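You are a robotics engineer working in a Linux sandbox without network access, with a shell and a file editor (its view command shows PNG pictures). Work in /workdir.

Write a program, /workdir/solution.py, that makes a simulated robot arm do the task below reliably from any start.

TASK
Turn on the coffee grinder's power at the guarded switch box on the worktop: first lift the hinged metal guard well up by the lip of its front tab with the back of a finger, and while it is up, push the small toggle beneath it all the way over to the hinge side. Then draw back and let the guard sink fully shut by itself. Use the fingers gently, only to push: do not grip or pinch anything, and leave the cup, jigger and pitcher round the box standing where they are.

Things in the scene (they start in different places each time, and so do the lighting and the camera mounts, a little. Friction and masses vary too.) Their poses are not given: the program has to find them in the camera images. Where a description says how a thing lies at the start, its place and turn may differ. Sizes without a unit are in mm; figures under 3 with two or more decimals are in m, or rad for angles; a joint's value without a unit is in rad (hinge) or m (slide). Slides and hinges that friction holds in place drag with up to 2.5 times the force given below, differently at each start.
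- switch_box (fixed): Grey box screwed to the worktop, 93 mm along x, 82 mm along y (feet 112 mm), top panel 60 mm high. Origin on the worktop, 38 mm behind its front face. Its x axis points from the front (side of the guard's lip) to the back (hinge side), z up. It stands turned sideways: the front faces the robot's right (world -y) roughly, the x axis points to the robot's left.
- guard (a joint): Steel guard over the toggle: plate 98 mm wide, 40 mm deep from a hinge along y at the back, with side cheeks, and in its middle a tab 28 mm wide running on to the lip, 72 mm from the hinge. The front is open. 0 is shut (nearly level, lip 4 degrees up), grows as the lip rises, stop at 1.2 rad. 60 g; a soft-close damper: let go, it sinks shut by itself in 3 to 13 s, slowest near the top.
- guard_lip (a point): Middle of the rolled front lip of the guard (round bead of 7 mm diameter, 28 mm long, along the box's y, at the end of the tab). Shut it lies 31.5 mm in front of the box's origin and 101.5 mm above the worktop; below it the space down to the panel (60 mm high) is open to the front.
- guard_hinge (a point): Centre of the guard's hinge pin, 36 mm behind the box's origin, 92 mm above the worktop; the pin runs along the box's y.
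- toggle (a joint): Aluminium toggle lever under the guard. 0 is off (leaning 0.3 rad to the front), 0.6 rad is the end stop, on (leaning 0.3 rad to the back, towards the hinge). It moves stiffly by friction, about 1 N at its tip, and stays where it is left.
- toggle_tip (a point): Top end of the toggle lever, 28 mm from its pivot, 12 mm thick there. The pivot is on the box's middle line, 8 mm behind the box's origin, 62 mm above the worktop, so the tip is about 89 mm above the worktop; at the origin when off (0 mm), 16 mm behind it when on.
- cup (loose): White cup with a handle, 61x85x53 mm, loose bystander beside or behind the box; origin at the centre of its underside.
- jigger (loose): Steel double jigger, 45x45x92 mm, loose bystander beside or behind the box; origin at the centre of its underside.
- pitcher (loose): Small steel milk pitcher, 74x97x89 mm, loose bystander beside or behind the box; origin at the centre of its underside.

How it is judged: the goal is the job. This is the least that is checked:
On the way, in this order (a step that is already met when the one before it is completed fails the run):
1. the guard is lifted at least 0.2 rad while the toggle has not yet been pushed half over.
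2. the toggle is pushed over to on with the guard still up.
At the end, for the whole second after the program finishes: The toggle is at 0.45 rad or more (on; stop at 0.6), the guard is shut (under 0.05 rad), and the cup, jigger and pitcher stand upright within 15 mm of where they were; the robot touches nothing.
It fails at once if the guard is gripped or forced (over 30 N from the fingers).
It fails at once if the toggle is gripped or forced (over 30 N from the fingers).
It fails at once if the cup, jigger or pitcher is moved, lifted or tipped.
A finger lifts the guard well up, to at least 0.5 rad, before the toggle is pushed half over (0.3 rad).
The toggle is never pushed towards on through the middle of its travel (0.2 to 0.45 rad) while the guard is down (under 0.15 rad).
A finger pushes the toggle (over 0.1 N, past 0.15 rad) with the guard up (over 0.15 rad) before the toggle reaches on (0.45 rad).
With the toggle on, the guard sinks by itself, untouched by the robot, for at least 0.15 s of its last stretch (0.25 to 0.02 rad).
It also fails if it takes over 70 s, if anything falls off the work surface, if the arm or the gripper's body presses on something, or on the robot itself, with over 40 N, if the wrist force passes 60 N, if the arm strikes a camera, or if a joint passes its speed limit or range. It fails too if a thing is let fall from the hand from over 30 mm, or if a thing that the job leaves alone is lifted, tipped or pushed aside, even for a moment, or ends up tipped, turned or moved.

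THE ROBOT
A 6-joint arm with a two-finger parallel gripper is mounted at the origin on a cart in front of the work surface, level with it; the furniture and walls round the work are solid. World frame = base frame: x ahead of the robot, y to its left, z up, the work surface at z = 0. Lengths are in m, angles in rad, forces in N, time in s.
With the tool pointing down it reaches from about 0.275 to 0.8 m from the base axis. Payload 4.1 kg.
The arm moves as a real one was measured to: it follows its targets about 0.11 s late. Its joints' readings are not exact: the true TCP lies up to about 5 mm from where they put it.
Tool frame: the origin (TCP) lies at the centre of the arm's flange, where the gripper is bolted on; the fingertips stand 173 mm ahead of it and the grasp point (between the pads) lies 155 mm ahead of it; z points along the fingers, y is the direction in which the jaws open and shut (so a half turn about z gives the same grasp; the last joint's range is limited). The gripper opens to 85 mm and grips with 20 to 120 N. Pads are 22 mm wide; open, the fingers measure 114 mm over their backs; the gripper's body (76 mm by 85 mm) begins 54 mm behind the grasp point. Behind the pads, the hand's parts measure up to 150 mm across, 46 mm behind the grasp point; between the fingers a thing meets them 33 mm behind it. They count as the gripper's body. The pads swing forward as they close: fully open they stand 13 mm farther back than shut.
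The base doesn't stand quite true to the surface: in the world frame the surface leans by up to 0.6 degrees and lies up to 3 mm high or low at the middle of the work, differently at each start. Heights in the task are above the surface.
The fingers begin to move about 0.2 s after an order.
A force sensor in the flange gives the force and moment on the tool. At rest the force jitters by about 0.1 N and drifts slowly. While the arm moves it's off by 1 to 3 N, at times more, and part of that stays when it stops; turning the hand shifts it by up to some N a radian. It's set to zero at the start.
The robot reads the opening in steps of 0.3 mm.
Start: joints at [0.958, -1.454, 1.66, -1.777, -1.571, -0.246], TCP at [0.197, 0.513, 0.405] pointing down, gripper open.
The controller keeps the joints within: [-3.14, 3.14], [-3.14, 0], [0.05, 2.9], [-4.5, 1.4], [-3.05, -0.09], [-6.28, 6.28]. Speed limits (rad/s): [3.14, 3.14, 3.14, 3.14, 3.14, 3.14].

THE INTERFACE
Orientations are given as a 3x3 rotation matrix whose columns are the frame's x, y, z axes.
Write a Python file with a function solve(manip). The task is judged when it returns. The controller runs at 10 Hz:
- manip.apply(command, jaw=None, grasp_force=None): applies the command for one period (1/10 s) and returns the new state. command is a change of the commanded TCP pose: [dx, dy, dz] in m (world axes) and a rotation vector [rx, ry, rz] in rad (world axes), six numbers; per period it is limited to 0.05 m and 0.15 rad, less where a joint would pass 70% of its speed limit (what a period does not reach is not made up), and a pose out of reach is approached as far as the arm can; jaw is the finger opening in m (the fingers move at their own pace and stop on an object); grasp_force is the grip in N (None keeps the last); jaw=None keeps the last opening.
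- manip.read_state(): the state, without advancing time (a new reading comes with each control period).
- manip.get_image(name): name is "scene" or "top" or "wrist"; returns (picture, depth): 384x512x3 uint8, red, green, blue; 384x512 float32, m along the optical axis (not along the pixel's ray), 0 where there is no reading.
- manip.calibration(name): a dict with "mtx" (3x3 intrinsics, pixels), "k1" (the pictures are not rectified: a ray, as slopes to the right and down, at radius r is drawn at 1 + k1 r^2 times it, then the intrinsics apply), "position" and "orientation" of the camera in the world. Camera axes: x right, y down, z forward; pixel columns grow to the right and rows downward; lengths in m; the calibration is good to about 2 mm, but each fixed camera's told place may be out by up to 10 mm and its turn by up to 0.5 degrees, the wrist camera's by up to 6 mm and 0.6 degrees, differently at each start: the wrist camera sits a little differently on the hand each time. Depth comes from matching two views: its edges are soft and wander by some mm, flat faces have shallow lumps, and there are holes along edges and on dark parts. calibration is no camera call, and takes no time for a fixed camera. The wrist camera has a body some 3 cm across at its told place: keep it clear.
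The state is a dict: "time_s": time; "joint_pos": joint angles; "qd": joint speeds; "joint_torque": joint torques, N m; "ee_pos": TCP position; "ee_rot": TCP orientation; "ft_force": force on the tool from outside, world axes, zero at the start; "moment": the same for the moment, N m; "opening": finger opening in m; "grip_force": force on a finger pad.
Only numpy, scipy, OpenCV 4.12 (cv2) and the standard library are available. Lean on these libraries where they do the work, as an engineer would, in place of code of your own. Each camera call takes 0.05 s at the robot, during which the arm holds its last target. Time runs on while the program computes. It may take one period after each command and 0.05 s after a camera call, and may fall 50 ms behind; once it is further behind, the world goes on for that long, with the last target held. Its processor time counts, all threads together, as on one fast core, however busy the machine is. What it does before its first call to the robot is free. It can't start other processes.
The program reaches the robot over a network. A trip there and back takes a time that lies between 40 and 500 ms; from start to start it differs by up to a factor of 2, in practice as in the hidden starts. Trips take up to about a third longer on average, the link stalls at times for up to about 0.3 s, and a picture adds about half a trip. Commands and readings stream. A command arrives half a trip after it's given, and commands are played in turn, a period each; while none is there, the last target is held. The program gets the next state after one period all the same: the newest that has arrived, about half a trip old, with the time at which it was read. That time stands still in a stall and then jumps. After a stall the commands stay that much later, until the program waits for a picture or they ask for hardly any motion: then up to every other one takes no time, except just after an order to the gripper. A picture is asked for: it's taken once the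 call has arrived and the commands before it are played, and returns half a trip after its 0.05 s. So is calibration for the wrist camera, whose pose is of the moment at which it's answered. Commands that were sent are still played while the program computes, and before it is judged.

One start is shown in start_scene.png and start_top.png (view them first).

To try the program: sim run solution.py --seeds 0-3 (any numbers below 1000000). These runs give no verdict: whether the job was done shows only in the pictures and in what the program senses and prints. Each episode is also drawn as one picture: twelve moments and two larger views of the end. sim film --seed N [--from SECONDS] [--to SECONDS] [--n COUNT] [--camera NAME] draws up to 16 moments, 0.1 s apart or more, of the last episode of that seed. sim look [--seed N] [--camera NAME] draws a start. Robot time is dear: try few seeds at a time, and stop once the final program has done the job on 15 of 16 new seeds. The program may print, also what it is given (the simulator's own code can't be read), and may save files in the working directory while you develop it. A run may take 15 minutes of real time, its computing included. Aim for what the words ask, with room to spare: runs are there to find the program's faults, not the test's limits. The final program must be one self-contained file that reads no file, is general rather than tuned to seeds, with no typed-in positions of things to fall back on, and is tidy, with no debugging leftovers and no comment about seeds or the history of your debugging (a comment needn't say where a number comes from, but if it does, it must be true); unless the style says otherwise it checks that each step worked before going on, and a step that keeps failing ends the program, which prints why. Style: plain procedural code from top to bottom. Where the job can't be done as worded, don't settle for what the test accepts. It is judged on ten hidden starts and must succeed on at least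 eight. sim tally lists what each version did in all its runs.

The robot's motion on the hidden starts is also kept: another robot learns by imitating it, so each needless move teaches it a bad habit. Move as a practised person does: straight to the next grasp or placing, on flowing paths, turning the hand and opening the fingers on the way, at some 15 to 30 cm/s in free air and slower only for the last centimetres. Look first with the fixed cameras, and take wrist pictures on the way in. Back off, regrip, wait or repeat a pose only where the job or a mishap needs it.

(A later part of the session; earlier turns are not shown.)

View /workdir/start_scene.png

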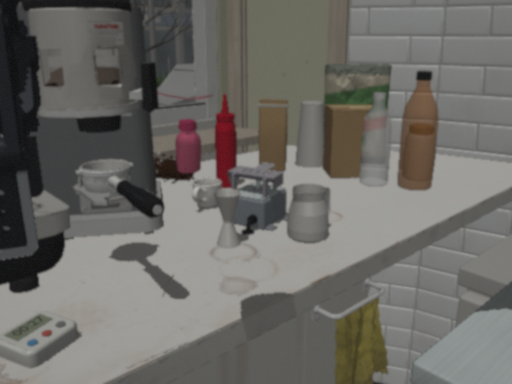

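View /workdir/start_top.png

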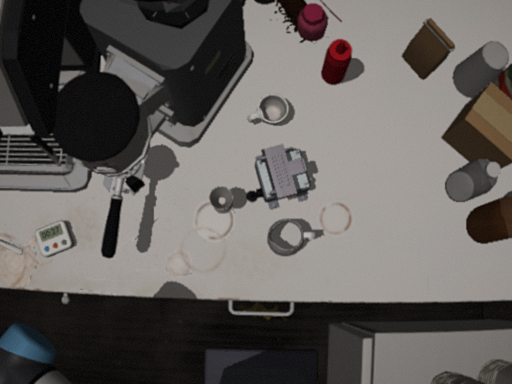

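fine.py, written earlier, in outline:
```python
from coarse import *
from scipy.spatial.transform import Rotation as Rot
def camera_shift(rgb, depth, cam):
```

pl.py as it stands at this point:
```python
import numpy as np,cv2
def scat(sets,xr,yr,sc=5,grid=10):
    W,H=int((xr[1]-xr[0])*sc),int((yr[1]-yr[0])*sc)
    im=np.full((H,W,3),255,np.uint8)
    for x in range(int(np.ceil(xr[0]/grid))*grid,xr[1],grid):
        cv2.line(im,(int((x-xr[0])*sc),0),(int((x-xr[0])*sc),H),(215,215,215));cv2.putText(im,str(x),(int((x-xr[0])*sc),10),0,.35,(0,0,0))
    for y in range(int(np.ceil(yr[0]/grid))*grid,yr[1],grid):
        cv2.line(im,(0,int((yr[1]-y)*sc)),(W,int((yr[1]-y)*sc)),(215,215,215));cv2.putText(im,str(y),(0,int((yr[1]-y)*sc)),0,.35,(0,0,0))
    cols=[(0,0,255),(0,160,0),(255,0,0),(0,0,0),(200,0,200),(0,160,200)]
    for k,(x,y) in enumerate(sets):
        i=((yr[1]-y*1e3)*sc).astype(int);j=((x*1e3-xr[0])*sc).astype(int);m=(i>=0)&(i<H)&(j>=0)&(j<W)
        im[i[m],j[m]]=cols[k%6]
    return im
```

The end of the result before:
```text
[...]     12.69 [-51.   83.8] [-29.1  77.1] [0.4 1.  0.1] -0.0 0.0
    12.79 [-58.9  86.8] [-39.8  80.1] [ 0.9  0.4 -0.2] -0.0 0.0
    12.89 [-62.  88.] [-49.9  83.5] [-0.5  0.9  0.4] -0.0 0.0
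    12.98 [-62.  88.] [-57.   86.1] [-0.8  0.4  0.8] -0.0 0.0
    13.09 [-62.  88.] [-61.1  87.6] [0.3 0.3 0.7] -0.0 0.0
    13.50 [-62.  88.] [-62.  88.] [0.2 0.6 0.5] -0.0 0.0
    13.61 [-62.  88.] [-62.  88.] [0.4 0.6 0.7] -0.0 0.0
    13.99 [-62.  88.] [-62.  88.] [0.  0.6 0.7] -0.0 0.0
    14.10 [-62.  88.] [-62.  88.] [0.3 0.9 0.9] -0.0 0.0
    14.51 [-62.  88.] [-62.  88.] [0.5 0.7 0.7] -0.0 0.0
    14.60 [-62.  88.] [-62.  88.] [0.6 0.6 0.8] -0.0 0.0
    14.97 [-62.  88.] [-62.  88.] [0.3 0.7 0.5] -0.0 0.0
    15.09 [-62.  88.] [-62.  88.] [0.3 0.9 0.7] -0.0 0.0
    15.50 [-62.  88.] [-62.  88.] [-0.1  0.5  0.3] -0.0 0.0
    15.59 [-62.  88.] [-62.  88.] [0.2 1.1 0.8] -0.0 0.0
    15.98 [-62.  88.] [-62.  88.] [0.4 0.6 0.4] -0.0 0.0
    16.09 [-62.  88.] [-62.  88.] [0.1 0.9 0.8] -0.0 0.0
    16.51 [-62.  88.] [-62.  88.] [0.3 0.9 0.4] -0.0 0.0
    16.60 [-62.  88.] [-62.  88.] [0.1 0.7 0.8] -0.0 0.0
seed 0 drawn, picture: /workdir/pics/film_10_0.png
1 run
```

```bash
cd /workdir; cat > v2.py <<'E'
from fine import *
from pl import *
import pickle,glob,sys
o=pickle.load(open(sorted(glob.glob('d/ex2*'))[0],'rb'))
I=[];S=[]
for k in (1,2,3,5,8,10):
    (im,d),cal,s=o['shots'][k]
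    I.append(cv2.resize((np.clip((im[100:340,60:330,::-1]/255.)**.7*1.2,0,1)*255).astype(np.uint8),(500,444),interpolation=cv2.INTER_CUBIC))
    b=(cloud(d,cal)+s['ee_rot']@o['sh']-o['o'])@o['Rb']
    ms=[abs(b[:,1])<.005,(b[:,1]<-.018)&(b[:,1]>-.042),(b[:,1]<-.044)&(b[:,1]>-.052)]
    S.append(scat([(b[m,0],b[m,2]) for m in ms],(-45,55),(50,165),5))
g=lambda L:np.vstack([np.hstack(L[:3]),np.hstack(L[3:])])
cv2.imwrite('a.png',g(I));cv2.imwrite('b.png',g(S))
E
python3 v2.py; sim film --seed 0 --from 5.4 --to 12.6 --n 12 --camera wrist
```

View /workdir/a.png

View /workdir/b.png

```text
picture: /workdir/pics/part_0_0.png
```

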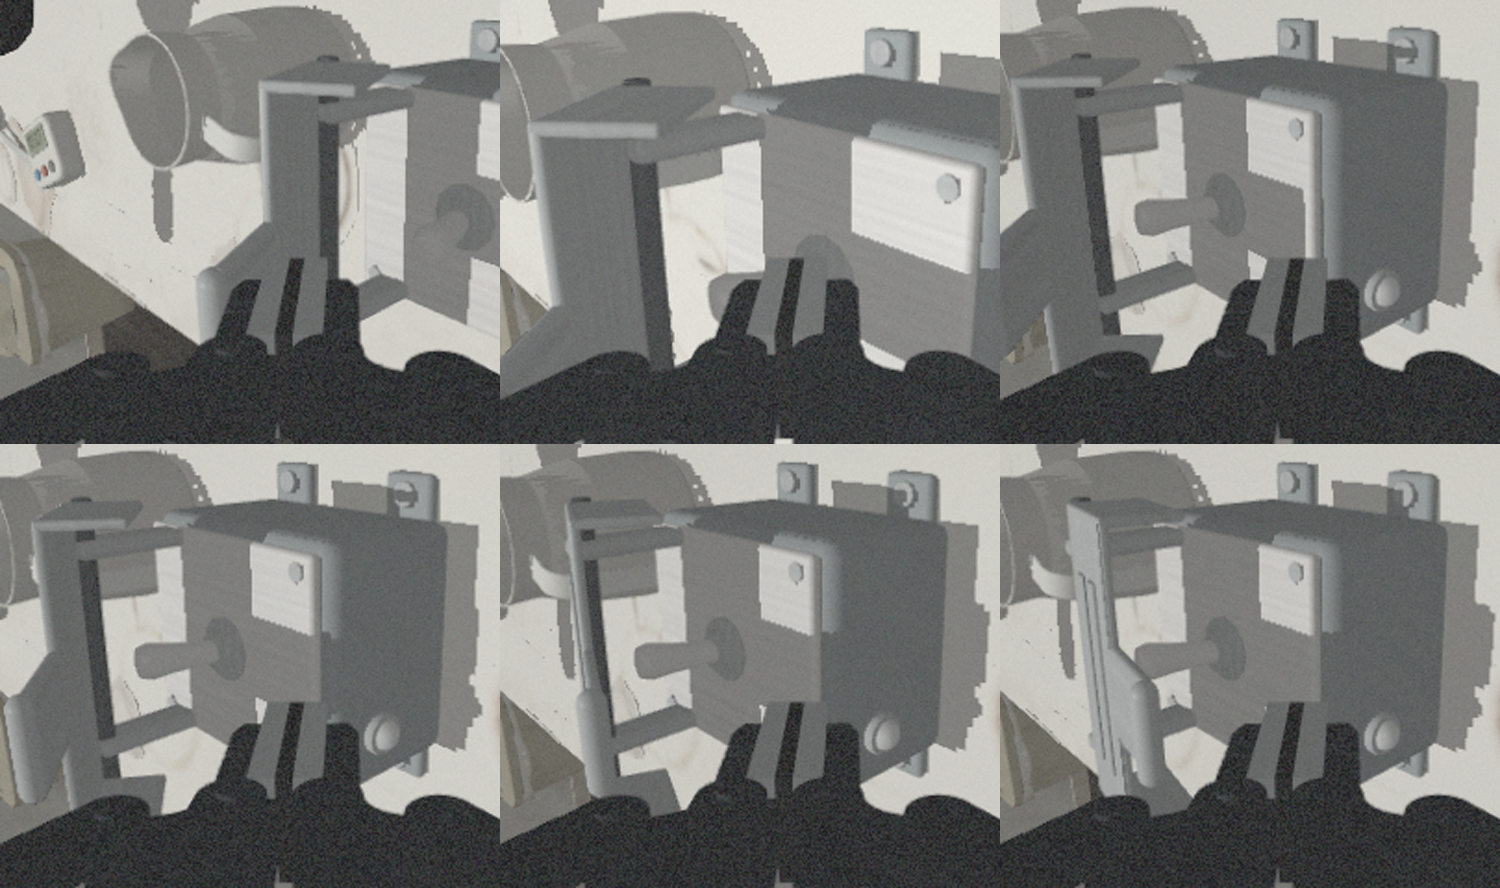

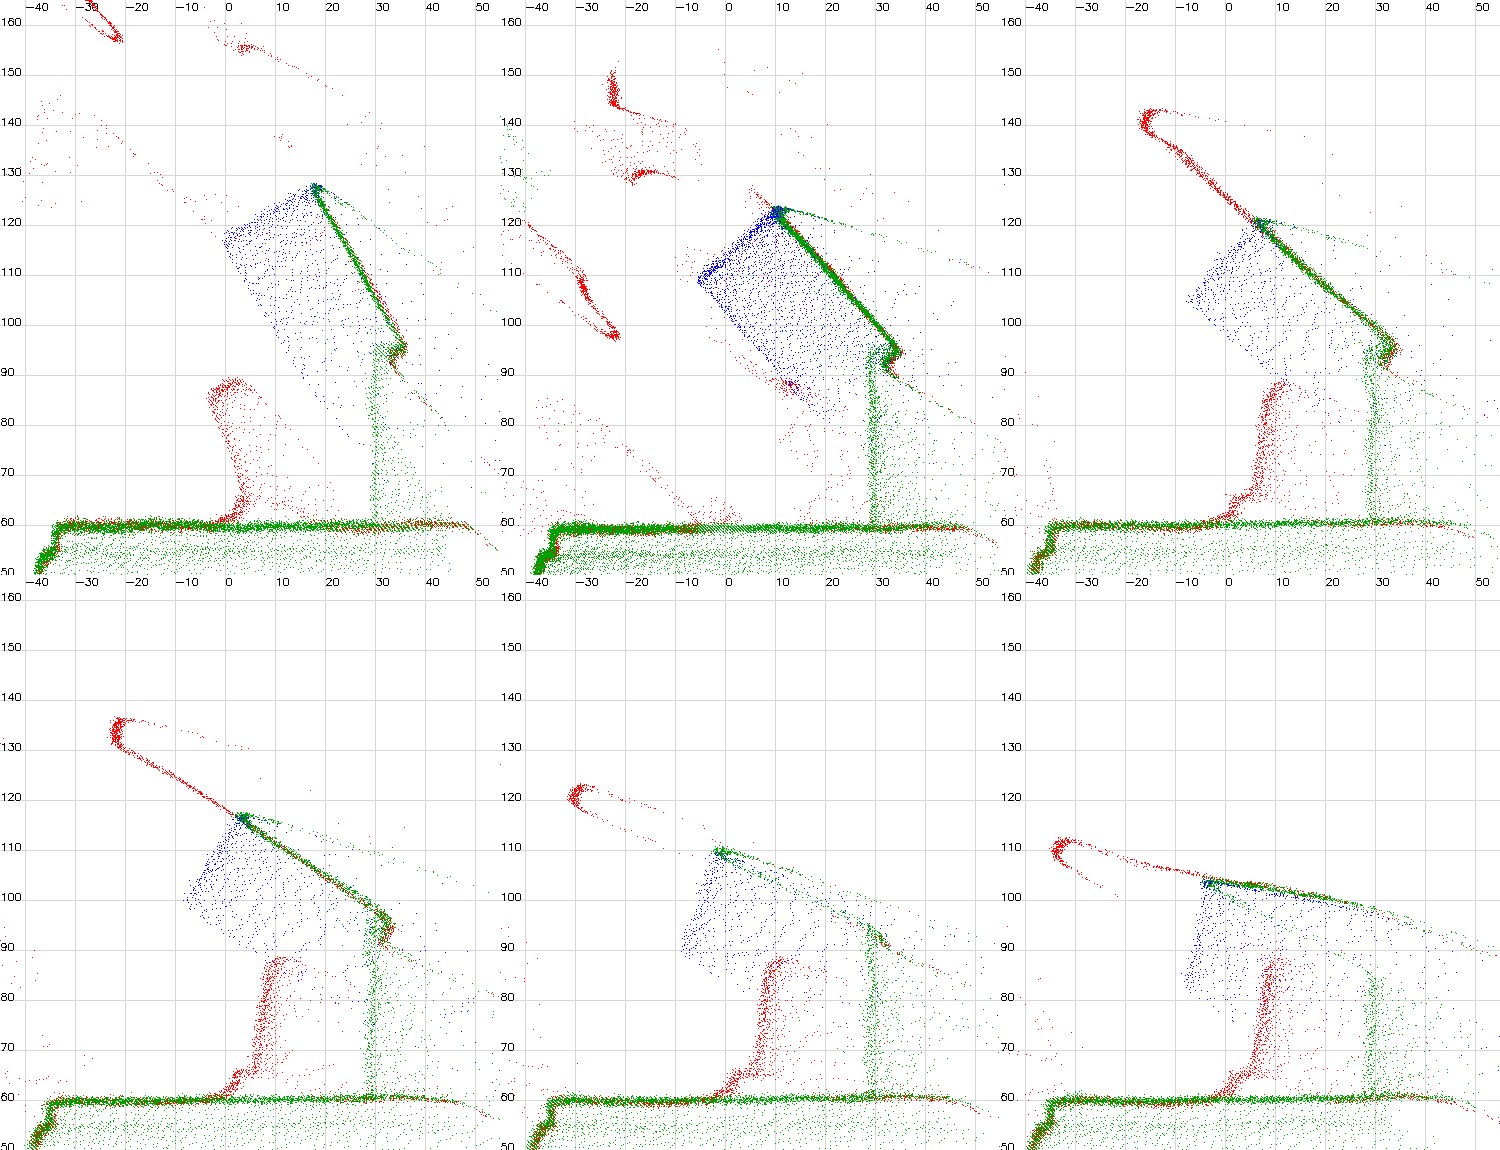

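```bash
cd /workdir; cat > solution.py <<'E'
"""Switch the grinder on: lift the guard, push the toggle over, let the guard sink shut.

The hand works with its fingers shut, pointing at the box and 45 degrees down, one finger
above the other. The back of the upper finger lifts the lip, and its end pushes the toggle.
Lengths are in m, angles in rad. A box pose is a pair (rotation, origin) in the world.
"""
import cv2
import numpy as np
from scipy import ndimage
from scipy.interpolate import PchipInterpolator
from scipy.spatial.transform import Rotation

PERIOD = 0.1
ATTEMPTS = 3
CRUISE_SPEED = 0.27
BUMP_FORCE = 15.0           # a change of force that ends a move near the box
STOP_FORCE = 2.5            # the rise of force that shows the toggle's end stop

# The hand, in the tool frame.
TIP_REACH = 0.173
PAD_HALF_WIDTH = 0.011
FINGER_THICKNESS = 0.014

# The box, in its own frame.
FRONT_X, PANEL_Z = -0.038, 0.060
HINGE = np.array([0.036, 0.0, 0.092])
PIVOT = np.array([0.008, 0.0, 0.062])
LIP_RADIUS, LIP_SHUT_ANGLE, BEAD_RADIUS = 0.0682, 0.14, 0.0035

# The hand's attitude and the places of the fingertips, in the box's frame.
ALONG_FINGER = np.array([1.0, 0.0, -1.0]) / np.sqrt(2)
FINGER_BACK = np.array([1.0, 0.0, 1.0]) / np.sqrt(2)
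HAND_IN_BOX = np.column_stack([np.cross(ALONG_FINGER, FINGER_BACK), -FINGER_BACK, ALONG_FINGER])
OVERHEAD = np.array([-0.090, 0.0, 0.215])
LOOK = np.array([-0.075, 0.0, 0.115])
TOGGLE_ON = np.array([0.0005, 0.0, 0.0755])
CLEAR = np.array([-0.064, 0.0, 0.086])


class StepFailed(Exception):
    """A step could not be done; the message says why."""


# ---------------------------------------------------------------- seeing

def pixel_rays(camera):
    """The ray of every pixel, in camera axes, scaled to unit depth."""
    pixels = np.dstack(np.meshgrid(np.arange(512.0), np.arange(384.0))).reshape(-1, 1, 2)
    slopes = cv2.undistortPoints(pixels, camera["mtx"], np.array([camera["k1"], 0, 0, 0]))
    return np.dstack([slopes.reshape(384, 512, 2), np.ones((384, 512))])


def point_cloud(depth, camera):
    """The depth readings as points, in the frame in which the camera's pose is given."""
    points = (camera["rays"] * depth[..., None])[depth > 0]
    return points @ camera["orientation"].T + camera["position"]


def between(values, low, high):
    return (values > low) & (values < high)


def box_heights(x, y):
    """The height of the box with its guard shut, over places in its own frame."""
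    height = np.zeros(x.shape, np.float32)
    height[between(x, FRONT_X, 0.055) & (abs(y) < 0.041)] = PANEL_Z
    height[between(x, -0.004, 0.040) & (abs(y) < 0.049)] = 0.099
    height[between(x, -0.035, 0.0) & (abs(y) < 0.014)] = 0.102
    return height


def height_map(points, corner, cell):
    """A grid of heights above the worktop, its holes filled from the nearest reading."""
    flat = points[abs(points[:, 2]) < 0.03][::10]
    basis = np.column_stack([flat[:, :2], np.ones(len(flat))])
    inliers = abs(flat[:, 2] - np.median(flat[:, 2])) < 0.01
    for _ in range(3):
        plane = np.linalg.lstsq(basis[inliers], flat[inliers, 2], rcond=None)[0]
        inliers = abs(basis @ plane - flat[:, 2]) < 0.005
    heights = points[:, 2] - points[:, :2] @ plane[:2] - plane[2]
    cells = ((points[:, :2] - corner) / cell).astype(int)
    grid = np.full(cells.max(axis=0) + 1, -1.0, np.float32)
    np.maximum.at(grid, tuple(cells.T), np.clip(heights, 0, 0.2).astype(np.float32))
    nearest = ndimage.distance_transform_edt(grid < 0, return_distances=False, return_indices=True)
    return grid[tuple(nearest)]


def find_box(manip):
    """The rough pose of the box: its shape matched in the top camera's view of the arm's reach."""
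    camera = dict(manip.calibration("top"))
    camera["rays"] = pixel_rays(camera)
    corner, far_corner, cell, half = np.array([0.28, -0.40]), np.array([0.85, 0.40]), 0.003, 24
    x, y = np.mgrid[-half:half + 1, -half:half + 1] * cell
    for _ in range(ATTEMPTS):
        points = point_cloud(manip.get_image("top")[1], camera)
        points = points[between(points[:, :2], corner, far_corner).all(axis=1)]
        grid = height_map(points, corner, cell)
        matches = []
        for yaw in np.radians(np.arange(45, 136, 3)):
            c, s = np.cos(yaw), np.sin(yaw)
            shape = cv2.GaussianBlur(box_heights(c * x + s * y, c * y - s * x), (0, 0), 1.2)
            misfit, _, place, _ = cv2.minMaxLoc(cv2.matchTemplate(grid, shape, cv2.TM_SQDIFF))
            matches.append((np.sqrt(misfit / shape.size), yaw, place[::-1]))
        misfit, yaw, place = min(matches)
        if misfit < 0.022:
            origin = np.append(corner + (np.array(place) + half + 0.5) * cell, 0.0)
            return Rotation.from_euler("z", yaw).as_matrix(), origin
    raise StepFailed("the top camera does not show the switch box")


def wrist_camera(manip):
    """The wrist camera's calibration with its pose in the tool frame. The arm must be at rest."""
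    camera = dict(manip.calibration("wrist"))
    state = manip.read_state()
    camera["position"] = state["ee_rot"].T @ (camera["position"] - state["ee_pos"])
    camera["orientation"] = state["ee_rot"].T @ camera["orientation"]
    camera["rays"] = pixel_rays(camera)
    return camera


def camera_shift(picture, depth, camera):
    """The error of the wrist camera's place, from where it sees the shut pads, or None.

    Depth gives the plane of the pads' sides. On that plane the dark seam between
    the pads marks the middle of the hand, and the seam's end marks the fingertips.
    """
    x, y, z = point_cloud(depth, camera).T
    on_pads = between(z, 0.144, 0.160) & (abs(y) < 0.015) & (abs(x - PAD_HALF_WIDTH) < 0.015)
    if on_pads.sum() < 200:
        return None
    grey = picture.mean(axis=2).astype(np.float32)
    ys, zs = np.arange(-0.016, 0.016, 0.0002), np.arange(0.145, 0.186, 0.0002)
    grid_y, grid_z = np.meshgrid(ys, zs)
    side = np.percentile(x[on_pads], 75)
    for _ in range(2):
        plane = np.dstack([np.full_like(grid_y, side), grid_y, grid_z])
        rays = (plane - camera["position"]) @ camera["orientation"]
        slopes = rays[..., :2] / rays[..., 2:]
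        slopes *= 1 + camera["k1"] * (slopes ** 2).sum(axis=2, keepdims=True)
        pixels = slopes * np.diag(camera["mtx"])[:2] + camera["mtx"][:2, 2]
        face = cv2.remap(grey, pixels.astype(np.float32), None, cv2.INTER_LINEAR) + 5
        across = ndimage.uniform_filter1d(np.log(face[zs < 0.162]).mean(axis=0), 15)
        contrast = np.minimum(across[:-40], across[40:]) - across[20:-20]
        seam = np.argmax(contrast) + 20
        side = np.median(x[on_pads & (abs(y - ys[seam]) < 0.005)])
    along = ndimage.gaussian_filter1d(face[:, seam - 4:seam + 5].mean(axis=1), 2)
    beyond = (along > 1.45 * np.median(along[zs < 0.162])) & (zs > 0.160)
    if contrast.max() < 0.3 or not beyond.any():
        return None
    end = np.argmax(beyond) - 3
    end += np.argmax(np.gradient(along)[end:end + 9])
    shift = np.array([PAD_HALF_WIDTH - side, -ys[seam], TIP_REACH - zs[end]])
    return shift if np.linalg.norm(shift) < 0.013 else None


def wrist_points(depth, camera, hand, box):
    """The wrist camera's depth readings as points in the box's frame."""
    rotation, origin = box
    world = (point_cloud(depth, camera) - [0, 0, TIP_REACH]) @ hand["rot"].T + hand["tip"]
    points = (world - origin) @ rotation
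    return points[(abs(points) < 0.17).all(axis=1)]


def fit_box(points, box):
    """A better pose of the box from points in its present frame, or None.

    The worktop, the panel and the front face fix all but the sideways place,
    which comes from the edge of the shut guard on the camera's side.
    """
    rotation, origin = box
    for band in (0.025, 0.012, 0.005, 0.002, 0.002):
        x, y, z = points.T
        faces = [(2, 0.0, between(x, -0.110, -0.065) & (abs(y) < 0.050)),
                 (2, PANEL_Z, between(x, -0.028, -0.008) & (abs(y) < 0.030)),
                 (0, FRONT_X, between(z, 0.015, 0.044) & between(y, -0.030, 0.012))]
        rows, gaps = [], []
        for axis, level, where in faces:
            near = points[where & (abs(points[:, axis] - level) < band)]
            if len(near) < 50:
                return None
            normals = np.tile(np.eye(3)[axis], (len(near), 1))
            rows.append(np.hstack([normals, np.cross(near, normals)]) / np.sqrt(len(near)))
            gaps.append((near[:, axis] - level) / np.sqrt(len(near)))
        unknowns = 3 if band > 0.010 else 6     # it is turned only once it is nearly in place
        step = np.zeros(6)
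        step[:unknowns] = np.linalg.lstsq(np.vstack(rows)[:, :unknowns], np.hstack(gaps), rcond=None)[0]
        plate = between(x - step[0], 0.002, 0.022) & between(z - step[2], 0.096, 0.106) & (abs(y) < 0.08)
        if plate.sum() < 50:
            return None
        step[1] = np.percentile(y[plate], 3) + 0.048
        turn = Rotation.from_rotvec(step[3:]).as_matrix()
        points = (points - step[:3]) @ turn
        rotation, origin = rotation @ turn, origin + rotation @ step[:3]
    settled = np.linalg.norm(step[:3]) < 0.001 and rotation[2, 2] > np.cos(0.05)
    return (rotation, origin) if settled else None


def measure_box(manip, hand, camera, box):
    """Correct the wrist camera's place, and return the box's pose and the shut guard's reading."""
    for _ in range(ATTEMPTS):
        settle(manip, hand)
        picture, depth = manip.get_image("wrist")
        shift = camera_shift(picture, depth, camera)
        if shift is None:
            continue
        camera["position"] = camera["position"] + shift
        fitted = fit_box(wrist_points(depth, camera, hand, box), box)
        if fitted is not None:
            return fitted, guard_angle(wrist_points(depth, camera, hand, fitted))
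    raise StepFailed("the wrist camera does not show the fingertips and the box clearly")


def guard_angle(points):
    """The guard's angle, from its plate beside the tab; NaN if that is not seen."""
    x, y, z = (points - HINGE).T
    radius = np.hypot(x, z)
    plate = between(y, -0.042, -0.018) & between(radius, 0.024, 0.040) & (z > 0.002) & (x < 0)
    if plate.sum() < 20:
        return np.nan
    return np.median(np.arctan2(z[plate], -x[plate]) - np.arcsin(0.0055 / radius[plate])) - 0.07


def toggle_angle(points):
    """The toggle's angle, from the front of its lever; NaN if that is not seen."""
    x, y, z = (points - PIVOT).T
    lever = (abs(x) < 0.016) & (abs(y) < 0.004) & between(z, 0.010, 0.023)
    if lever.sum() < 20:
        return np.nan
    x, z = x[lever], z[lever]
    return np.median(np.arctan2(x, z) + np.arcsin(0.0045 / np.hypot(x, z))) + 0.3


def look(manip, hand, camera, box):
    return wrist_points(manip.get_image("wrist")[1], camera, hand, box)


# ---------------------------------------------------------------- moving

def command(manip, hand, tip, rot):
    """Order a pose of the fingertips for one period. `hand` holds the pose last ordered."""
    move = (tip - TIP_REACH * rot[:, 2]) - (hand["tip"] - TIP_REACH * hand["rot"][:, 2])
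    turn = Rotation.from_matrix(rot @ hand["rot"].T).as_rotvec()
    hand.update(tip=tip, rot=rot)
    return manip.apply(np.concatenate([move, turn]))


def settle(manip, hand):
    """Let the arm catch up with its orders."""
    for _ in range(2):
        command(manip, hand, hand["tip"], hand["rot"])


def blend(start, end, share):
    """The orientation a share of the way from one to another, easing in and out."""
    share = min(share, 1.0)
    turn = Rotation.from_matrix(end @ start.T).as_rotvec()
    return Rotation.from_rotvec(turn * share ** 2 * (3 - 2 * share)).as_matrix() @ start


def travel(manip, hand, box):
    """Swing in one curve over the things on the worktop and down in front of the box."""
    rotation, origin = box
    u = np.linspace(0, 1, 200)[:, None]
    curve = ((1 - u) ** 2 * hand["tip"] + 2 * u * (1 - u) * (origin + rotation @ OVERHEAD)
             + u ** 2 * (origin + rotation @ LOOK))
    distance = np.append(0, np.cumsum(np.linalg.norm(np.diff(curve, axis=0), axis=1)))
    path = PchipInterpolator(distance / distance[-1], curve)
    cruise = np.ones(max(1, round(distance[-1] / CRUISE_SPEED / PERIOD)))
    speeds = np.convolve(cruise, np.hanning(11)[1:-1])
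    start = hand["rot"]
    for share in np.cumsum(speeds) / speeds.sum():
        command(manip, hand, path(share), blend(start, rotation @ HAND_IN_BOX, share))


def follow(manip, hand, box, waypoints, max_force=BUMP_FORCE):
    """Flow through (time, fingertip place in the box's frame) pairs. False if it bumps."""
    rotation, origin = box
    times = [0.0] + [time for time, _ in waypoints]
    tips = [(hand["tip"] - origin) @ rotation] + [tip for _, tip in waypoints]
    # The ends are doubled so that the move starts and ends at rest.
    path = PchipInterpolator([-1.0] + times + [times[-1] + 1], tips[:1] + tips + tips[-1:])
    start, free_force = hand["rot"], manip.read_state()["ft_force"]
    for time in np.arange(1, round(times[-1] / PERIOD) + 1) * PERIOD:
        rot = blend(start, rotation @ HAND_IN_BOX, time / times[1])
        state = command(manip, hand, origin + rotation @ path(time), rot)
        if np.linalg.norm(state["ft_force"] - free_force) > max_force:
            return False
    return True


# ---------------------------------------------------------------- the job

def under_lip(angle, overlap):
    """The fingertips' place with the lip on the finger's back, `overlap` from its end."""
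    angle += LIP_SHUT_ANGLE
    lip = HINGE + LIP_RADIUS * np.array([-np.cos(angle), 0.0, np.sin(angle)])
    return lip + overlap * ALONG_FINGER - (FINGER_THICKNESS + BEAD_RADIUS) * FINGER_BACK


def lift_guard(manip, hand, camera, box):
    """Slip under the lip and carry it round the hinge. True if the guard is then well up."""
    moved = follow(manip, hand, box, [(0.5, [-0.047, 0.0, 0.084]),
                                      (0.8, [-0.036, 0.0, 0.076]),
                                      (1.1, under_lip(0.07, 0.015)),
                                      (1.5, under_lip(0.35, 0.014)),
                                      (1.8, under_lip(0.68, 0.012)),
                                      (2.3, under_lip(0.98, 0.011))])
    return moved and guard_angle(look(manip, hand, camera, box)) > 0.6


def push_toggle(manip, hand, box):
    """Dip in front of the toggle, push it along its arc, and ease on until the stop is felt."""
    rotation, origin = box
    forward = rotation[:, 0]
    if not follow(manip, hand, box, [(0.4, [-0.019, 0.0, 0.100]),
                                     (0.7, [-0.021, 0.0, 0.077]),
                                     (0.9, [-0.014, 0.0, 0.0725]),
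                                     (1.2, [-0.007, 0.0, 0.0745]),
                                     (1.6, TOGGLE_ON - [0.0015, 0.0, 0.0])]):
        return False
    drag = np.inf
    for reach in np.minimum(np.arange(-0.0012, 0.0035, 0.0003), 0.002):
        state = command(manip, hand, origin + rotation @ TOGGLE_ON + reach * forward, hand["rot"])
        # Readings come late: only those taken near the stop are compared.
        tip = state["ee_pos"] + TIP_REACH * state["ee_rot"][:, 2]
        if (tip - origin) @ forward > TOGGLE_ON[0] - 0.004:
            push = -state["ft_force"] @ forward
            drag = min(drag, push)
            if push > drag + STOP_FORCE:
                break
    return True


def draw_back(manip, hand, box):
    """Come straight out to the front, ahead of the sinking guard."""
    follow(manip, hand, box, [(0.8, CLEAR)], max_force=np.inf)
    settle(manip, hand)


def wait_until_shut(manip, hand, camera, box, shut_reading):
    """Watch the guard sink until it is down and still."""
    deadline = manip.read_state()["time_s"] + 18.0
    previous = np.inf
    while manip.read_state()["time_s"] < deadline:
        angle = guard_angle(look(manip, hand, camera, box)) - shut_reading
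        if angle < 0.04 and previous - angle < 0.01:
            return
        previous = angle
        settle(manip, hand)
    raise StepFailed("the guard does not sink shut")


def switch_on(manip):
    camera = wrist_camera(manip)
    box = find_box(manip)
    state = manip.apply(np.zeros(6), jaw=0.0, grasp_force=20)
    hand = {"tip": state["ee_pos"] + TIP_REACH * state["ee_rot"][:, 2], "rot": state["ee_rot"]}
    travel(manip, hand, box)

    for _ in range(ATTEMPTS):
        box, shut_reading = measure_box(manip, hand, camera, box)
        if not lift_guard(manip, hand, camera, box):
            trouble = "the guard did not come up"
        elif not push_toggle(manip, hand, box):
            trouble = "the finger bumped into something on its way to the toggle's stop"
        else:
            trouble = "the toggle did not go over"
        draw_back(manip, hand, box)
        toggle = toggle_angle(look(manip, hand, camera, box))
        wait_until_shut(manip, hand, camera, box, shut_reading)
        if toggle > 0.48:
            print(f"Done: the toggle is on (seen at {toggle:.2f} rad) and the guard is shut.")
            return
        print(f"This attempt failed: {trouble}.")
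    raise StepFailed(f"{trouble}, after {ATTEMPTS} attempts")


def solve(manip):
    try:
        switch_on(manip)
    except StepFailed as failure:
        print(f"Stopped: {failure}.")
E
cat > t.py <<'E'
import solution as S, pickle,glob,numpy as np,time
from scipy.spatial.transform import Rotation as Rot
np.set_printoptions(precision=2,suppress=True)
rng=np.random.default_rng(0)
for f in sorted(glob.glob('d/ex1*')):
    o=pickle.load(open(f,'rb'))
    for (im,d),cal,s in o['shots'][1:]:
        Re=s['ee_rot'];cam=dict(cal,position=Re.T@(cal['position']-s['ee_pos']),orientation=Re.T@cal['orientation']);cam['rays']=S.pixel_rays(cam)
        hand=dict(tip=s['ee_pos']+.173*Re[:,2],rot=Re);t=time.process_time()
        sh=S.camera_shift(im,d,cam);cam['position']=cam['position']+sh
        box=(Rot.from_euler('z',o['yaw']).as_matrix(),np.r_[o['xy'],0])
        b=S.fit_box(S.wrist_points(d,cam,hand,box),box);p=S.wrist_points(d,cam,hand,b);t=time.process_time()-t
        E=[]
        for k in range(25):
            b0=(Rot.from_euler('z',rng.uniform(-.14,.14)).as_matrix()@b[0],b[1]+rng.uniform(-1,1,3)*[.022,.022,.008])
            r=S.fit_box(S.wrist_points(d,cam,hand,b0),b0);E.append(np.nan if r is None else np.linalg.norm(r[1]-b[1])*1e3)
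        print(sh*1e3,b[1]*1e3,Rot.from_matrix(b[0]).as_euler('xyz',degrees=True),'%.3f %.3f'%(S.guard_angle(p),S.toggle_angle(p)),'t%.2f'%t,np.isnan(E).sum(),np.nanmax(E))
o=pickle.load(open(sorted(glob.glob('d/ex2*'))[0],'rb'))
for (im,d),cal,s in o['shots']:
    Re=s['ee_rot'];cam=dict(cal,position=Re.T@(cal['position']-s['ee_pos'])+o['sh'],orientation=Re.T@cal['orientation']);cam['rays']=S.pixel_rays(cam)
    p=S.wrist_points(d,cam,dict(tip=s['ee_pos']+.173*Re[:,2],rot=Re),(o['Rb'],o['o']));print('%.3f %.3f'%(S.guard_angle(p),S.toggle_angle(p)))
E
python3 t.py
```

```text
[ 3.18 -2.6   6.2 ] [529.32 -33.71   2.28] [ 0.44 -0.18 89.88] -0.007 0.005 t0.45 0 0.0460266653016396
[ 3.33 -2.6   5.4 ] [530.07 -34.39   2.59] [ 0.34 -0.28 89.63] -0.013 0.030 t0.54 0 0.01931566445406376
[3.08 3.6  3.4 ] [597.25 -81.82  -0.62] [  0.25  -0.5  109.78] -0.014 0.114 t0.43 0 0.025705883614069166
[3.03 3.6  3.6 ] [596.98 -81.93  -0.62] [  0.33  -0.53 110.13] -0.007 0.109 t0.51 0 0.0333475510643353
[ 4.75 -1.4   2.2 ] [607.08 -69.26  -1.64] [ 0.06 -0.18 89.36] -0.010 nan t0.43 0 0.007272195596254265
[ 4.84 -1.4   2.  ] [608.04 -69.16  -1.09] [-0.04 -0.38 89.23] -0.019 0.110 t0.53 0 0.01915810148046185
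-0.015 0.019
0.867 0.102
0.639 1.129
0.533 0.578
0.471 0.575
0.410 0.572
0.343 0.580
0.292 0.576
0.240 0.595
0.191 0.575
0.094 0.580
```

```bash
cd /workdir; sed -i 's/np.percentile(y\[plate\], 3) + 0.048/np.percentile(y[plate], 3) + 0.047/' solution.py
cat > hook.txt <<'E'

_solve=solve
def solve(manip):
    g=globals(); log=[]; B=[None]
    class M:
        def __getattr__(s,n): return getattr(manip,n)
        def apply(s,*a,**k):
            st=manip.apply(*a,**k); log.append(st); return st
    def wrap(n,fmt):
        f=g[n]
        def w(*a,**k):
            k0=len(log); r=f(*a,**k); t=fmt(r,a,k0)
            if t: print('%.1f %s %s'%(manip.read_state()['time_s'],n,t))
            return r
        g[n]=w
    r3=lambda v:np.round(np.asarray(v)*1e3,1)
    wrap('find_box',lambda r,a,k:'%s %.0f'%(r3(r[1]),np.degrees(np.arctan2(r[0][1,0],r[0][0,0]))))
    wrap('camera_shift',lambda r,a,k:str(None if r is None else r3(r)))
    wrap('fit_box',lambda r,a,k:'None' if r is None else '%s %.1f'%(r3(r[1]),np.degrees(np.arctan2(r[0][1,0],r[0][0,0]))))
    G=[]
    wrap('guard_angle',lambda r,a,k:G.append('%.1f:%.2f'%(manip.read_state()['time_s'],r)))
    def pk(r,a,k):
        return '%s peak %.1f'%(r,max(np.linalg.norm(s['ft_force']-log[k]['ft_force']) for s in log[k:]))
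    wrap('lift_guard',pk)
    def ps(r,a,k): B[0]=(k,len(log)); return str(r)
    wrap('push_toggle',ps)
    def tr(r,a,k):
        R,o=a[2]; k0,k1=B[0] or (k,k); f0=log[k0+5]['ft_force']; out=[]
        for s in log[k0+7:]:
            p=(s['ee_pos']+.173*s['ee_rot'][:,2]-o)@R*1e3; f=(s['ft_force']-f0)@R
            if p[0]>-15: out.append('%.1f(%.1f,%.1f)'%(p[0],-f[0],f[2]))
        return ' '.join(out)
    wrap('draw_back',tr)
    _solve(M()); print(' '.join(G))
E
cat solution.py hook.txt > dev.py; sim run dev.py --seeds 1-4
```

```text
seed 1: ran (17.89 s, 0.07 s of it while the program computed)
  peaks (forces smoothed over 0.04 s; joint_speed as a share of its limit): {'wrist_N': 9.94, 'joint_speed': 0.26}
  printed:
    0.3 find_box [593.5 -71.5   0. ] 111
    4.6 camera_shift [3.  3.6 3.6]
    4.6 fit_box [598.1 -81.3  -0.8] 109.8
    7.2 lift_guard True peak 9.8
    9.9 push_toggle True
    10.9 draw_back -12.2(-0.2,-0.4) -9.8(0.2,-0.7) -7.9(2.1,0.3) -6.0(2.8,1.9) -4.2(3.3,1.8) -2.6(3.1,2.5) -1.7(3.4,2.1) -1.2(3.6,2.6) -0.9(3.5,3.1) -0.5(2.9,2.9) -0.3(3.0,3.2) 0.0(3.1,3.5) 0.3(2.7,3.6) 0.6(3.1,3.7) 0.8(5.0,4.1) 0.9(6.7,4.1) 1.1(8.3,4.2) 1.1(8.2,3.5) -0.2(-0.1,-0.9) -5.6(-0.3,-0.4) -14.0(-0.3,-0.4)
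    Done: the toggle is on (seen at 0.66 rad) and the guard is shut.
    4.7:-0.01 7.2:0.92 11.4:0.57 11.8:0.52 12.2:0.47 12.7:0.42 13.1:0.37 13.5:0.31 13.9:0.27 14.4:0.22 14.8:0.18 15.2:0.12 15.7:0.05 16.1:-0.01 16.5:-0.01
seed 2: ran (17.44 s, 0.13 s of it while the program computed)
  peaks (forces smoothed over 0.04 s; joint_speed as a share of its limit): {'wrist_N': 9.85, 'joint_speed': 0.28}
  printed:
    0.3 find_box [617.5 -68.5   0. ] 84
    4.6 camera_shift [ 4.8 -1.4  2.2]
    4.7 fit_box [607.8 -69.4  -1.7] 89.9
    7.2 lift_guard True peak 6.1
    10.1 push_toggle True
    11.1 draw_back -15.0(-0.8,-0.7) -12.0(-0.2,0.4) -9.4(0.3,0.1) -7.5(2.9,0.3) -5.6(3.2,2.4) -3.6(3.4,1.6) -2.3(3.8,2.4) -1.5(3.4,3.0) -1.1(2.9,3.7) -0.8(3.3,3.2) -0.5(3.4,3.6) -0.2(3.4,3.5) 0.1(3.7,4.2) 0.4(3.5,4.1) 0.4(3.5,4.1) 1.0(2.9,4.1) 1.2(3.8,4.4) 1.3(5.2,4.6) 1.5(6.8,4.8) 1.6(7.9,5.1) 1.7(8.4,4.8) 0.9(1.6,2.5) -2.1(-0.9,0.0) -10.5(-1.1,-0.2)
    Done: the toggle is on (seen at 0.62 rad) and the guard is shut.
    4.7:-0.02 7.2:0.91 11.6:0.54 12.0:0.48 12.4:0.42 12.8:0.36 13.2:0.31 13.6:0.27 14.1:0.22 14.5:0.16 14.9:0.09 15.3:0.01 15.7:-0.01 16.1:-0.01
seed 3: ran (16.3 s, 0.1 s of it while the program computed)
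  peaks (forces smoothed over 0.04 s; joint_speed as a share of its limit): {'wrist_N': 12.36, 'joint_speed': 0.34}
  printed:
    0.3 find_box [539.5 -68.5   0. ] 66
    4.5 camera_shift [-0.1 -0.8  6.2]
    4.5 fit_box [540.5 -59.1  -3.2] 69.4
    7.1 lift_guard True peak 7.6
    9.6 push_toggle True
    10.6 draw_back -12.2(-0.2,-0.3) -9.8(2.3,-1.4) -8.0(3.4,0.4) -5.9(3.3,2.0) -4.0(3.6,1.6) -2.5(3.7,2.8) -1.6(3.9,2.6) -1.1(3.7,2.7) -0.8(3.5,3.0) -0.5(3.9,3.2) -0.2(3.9,3.7) 0.1(4.0,3.6) 0.4(5.1,3.9) 0.5(7.4,4.9) 0.7(9.3,5.6) 0.7(9.2,5.6) -0.7(-1.1,-0.6) -6.2(-0.9,-0.1)
    Done: the toggle is on (seen at 0.59 rad) and the guard is shut.
    4.5:-0.01 7.1:0.91 11.0:0.50 11.4:0.42 11.9:0.35 12.3:0.28 12.8:0.23 13.2:0.17 13.6:0.09 14.1:0.00 14.5:-0.01 14.9:-0.01
seed 4: ran (16.66 s, 0.12 s of it while the program computed)
  peaks (forces smoothed over 0.04 s; joint_speed as a share of its limit): {'wrist_N': 9.15, 'joint_speed': 0.33}
  printed:
    0.3 find_box [518.5  12.5   0. ] 81
    4.2 camera_shift [-0.8 -0.6 -0.8]
    4.2 fit_box [523.2  10.3   2.5] 82.1
    6.8 lift_guard True peak 9.7
    9.3 push_toggle True
    10.3 draw_back -13.7(-0.5,-0.3) -10.9(-0.6,-0.4) -8.7(2.0,-1.7) -6.8(3.2,0.6) -4.9(2.0,1.4) -3.2(3.7,2.0) -1.9(3.4,2.7) -1.3(3.7,2.4) -0.9(4.1,3.0) -0.7(4.2,2.9) -0.3(4.2,3.1) -0.0(4.4,3.6) 0.3(4.3,3.6) 0.6(3.8,3.9) 0.8(6.1,4.7) 0.9(8.0,5.4) 0.4(2.7,2.3) -2.9(0.6,0.3) -10.4(-1.0,0.3)
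    Done: the toggle is on (seen at 0.60 rad) and the guard is shut.
    4.3:-0.02 6.8:0.91 10.6:0.55 11.0:0.51 11.3:0.46 11.7:0.41 12.1:0.37 12.4:0.32 12.8:0.28 13.2:0.25 13.5:0.21 13.9:0.17 14.2:0.11 14.6:0.06 15.0:-0.01 15.3:-0.01
seed 1 drawn, picture: /workdir/pics/film_14_1.png
seed 2 drawn, picture: /workdir/pics/film_14_2.png
seed 3 drawn, picture: /workdir/pics/film_14_3.png
seed 4 drawn, picture: /workdir/pics/film_14_4.png
4 run
```

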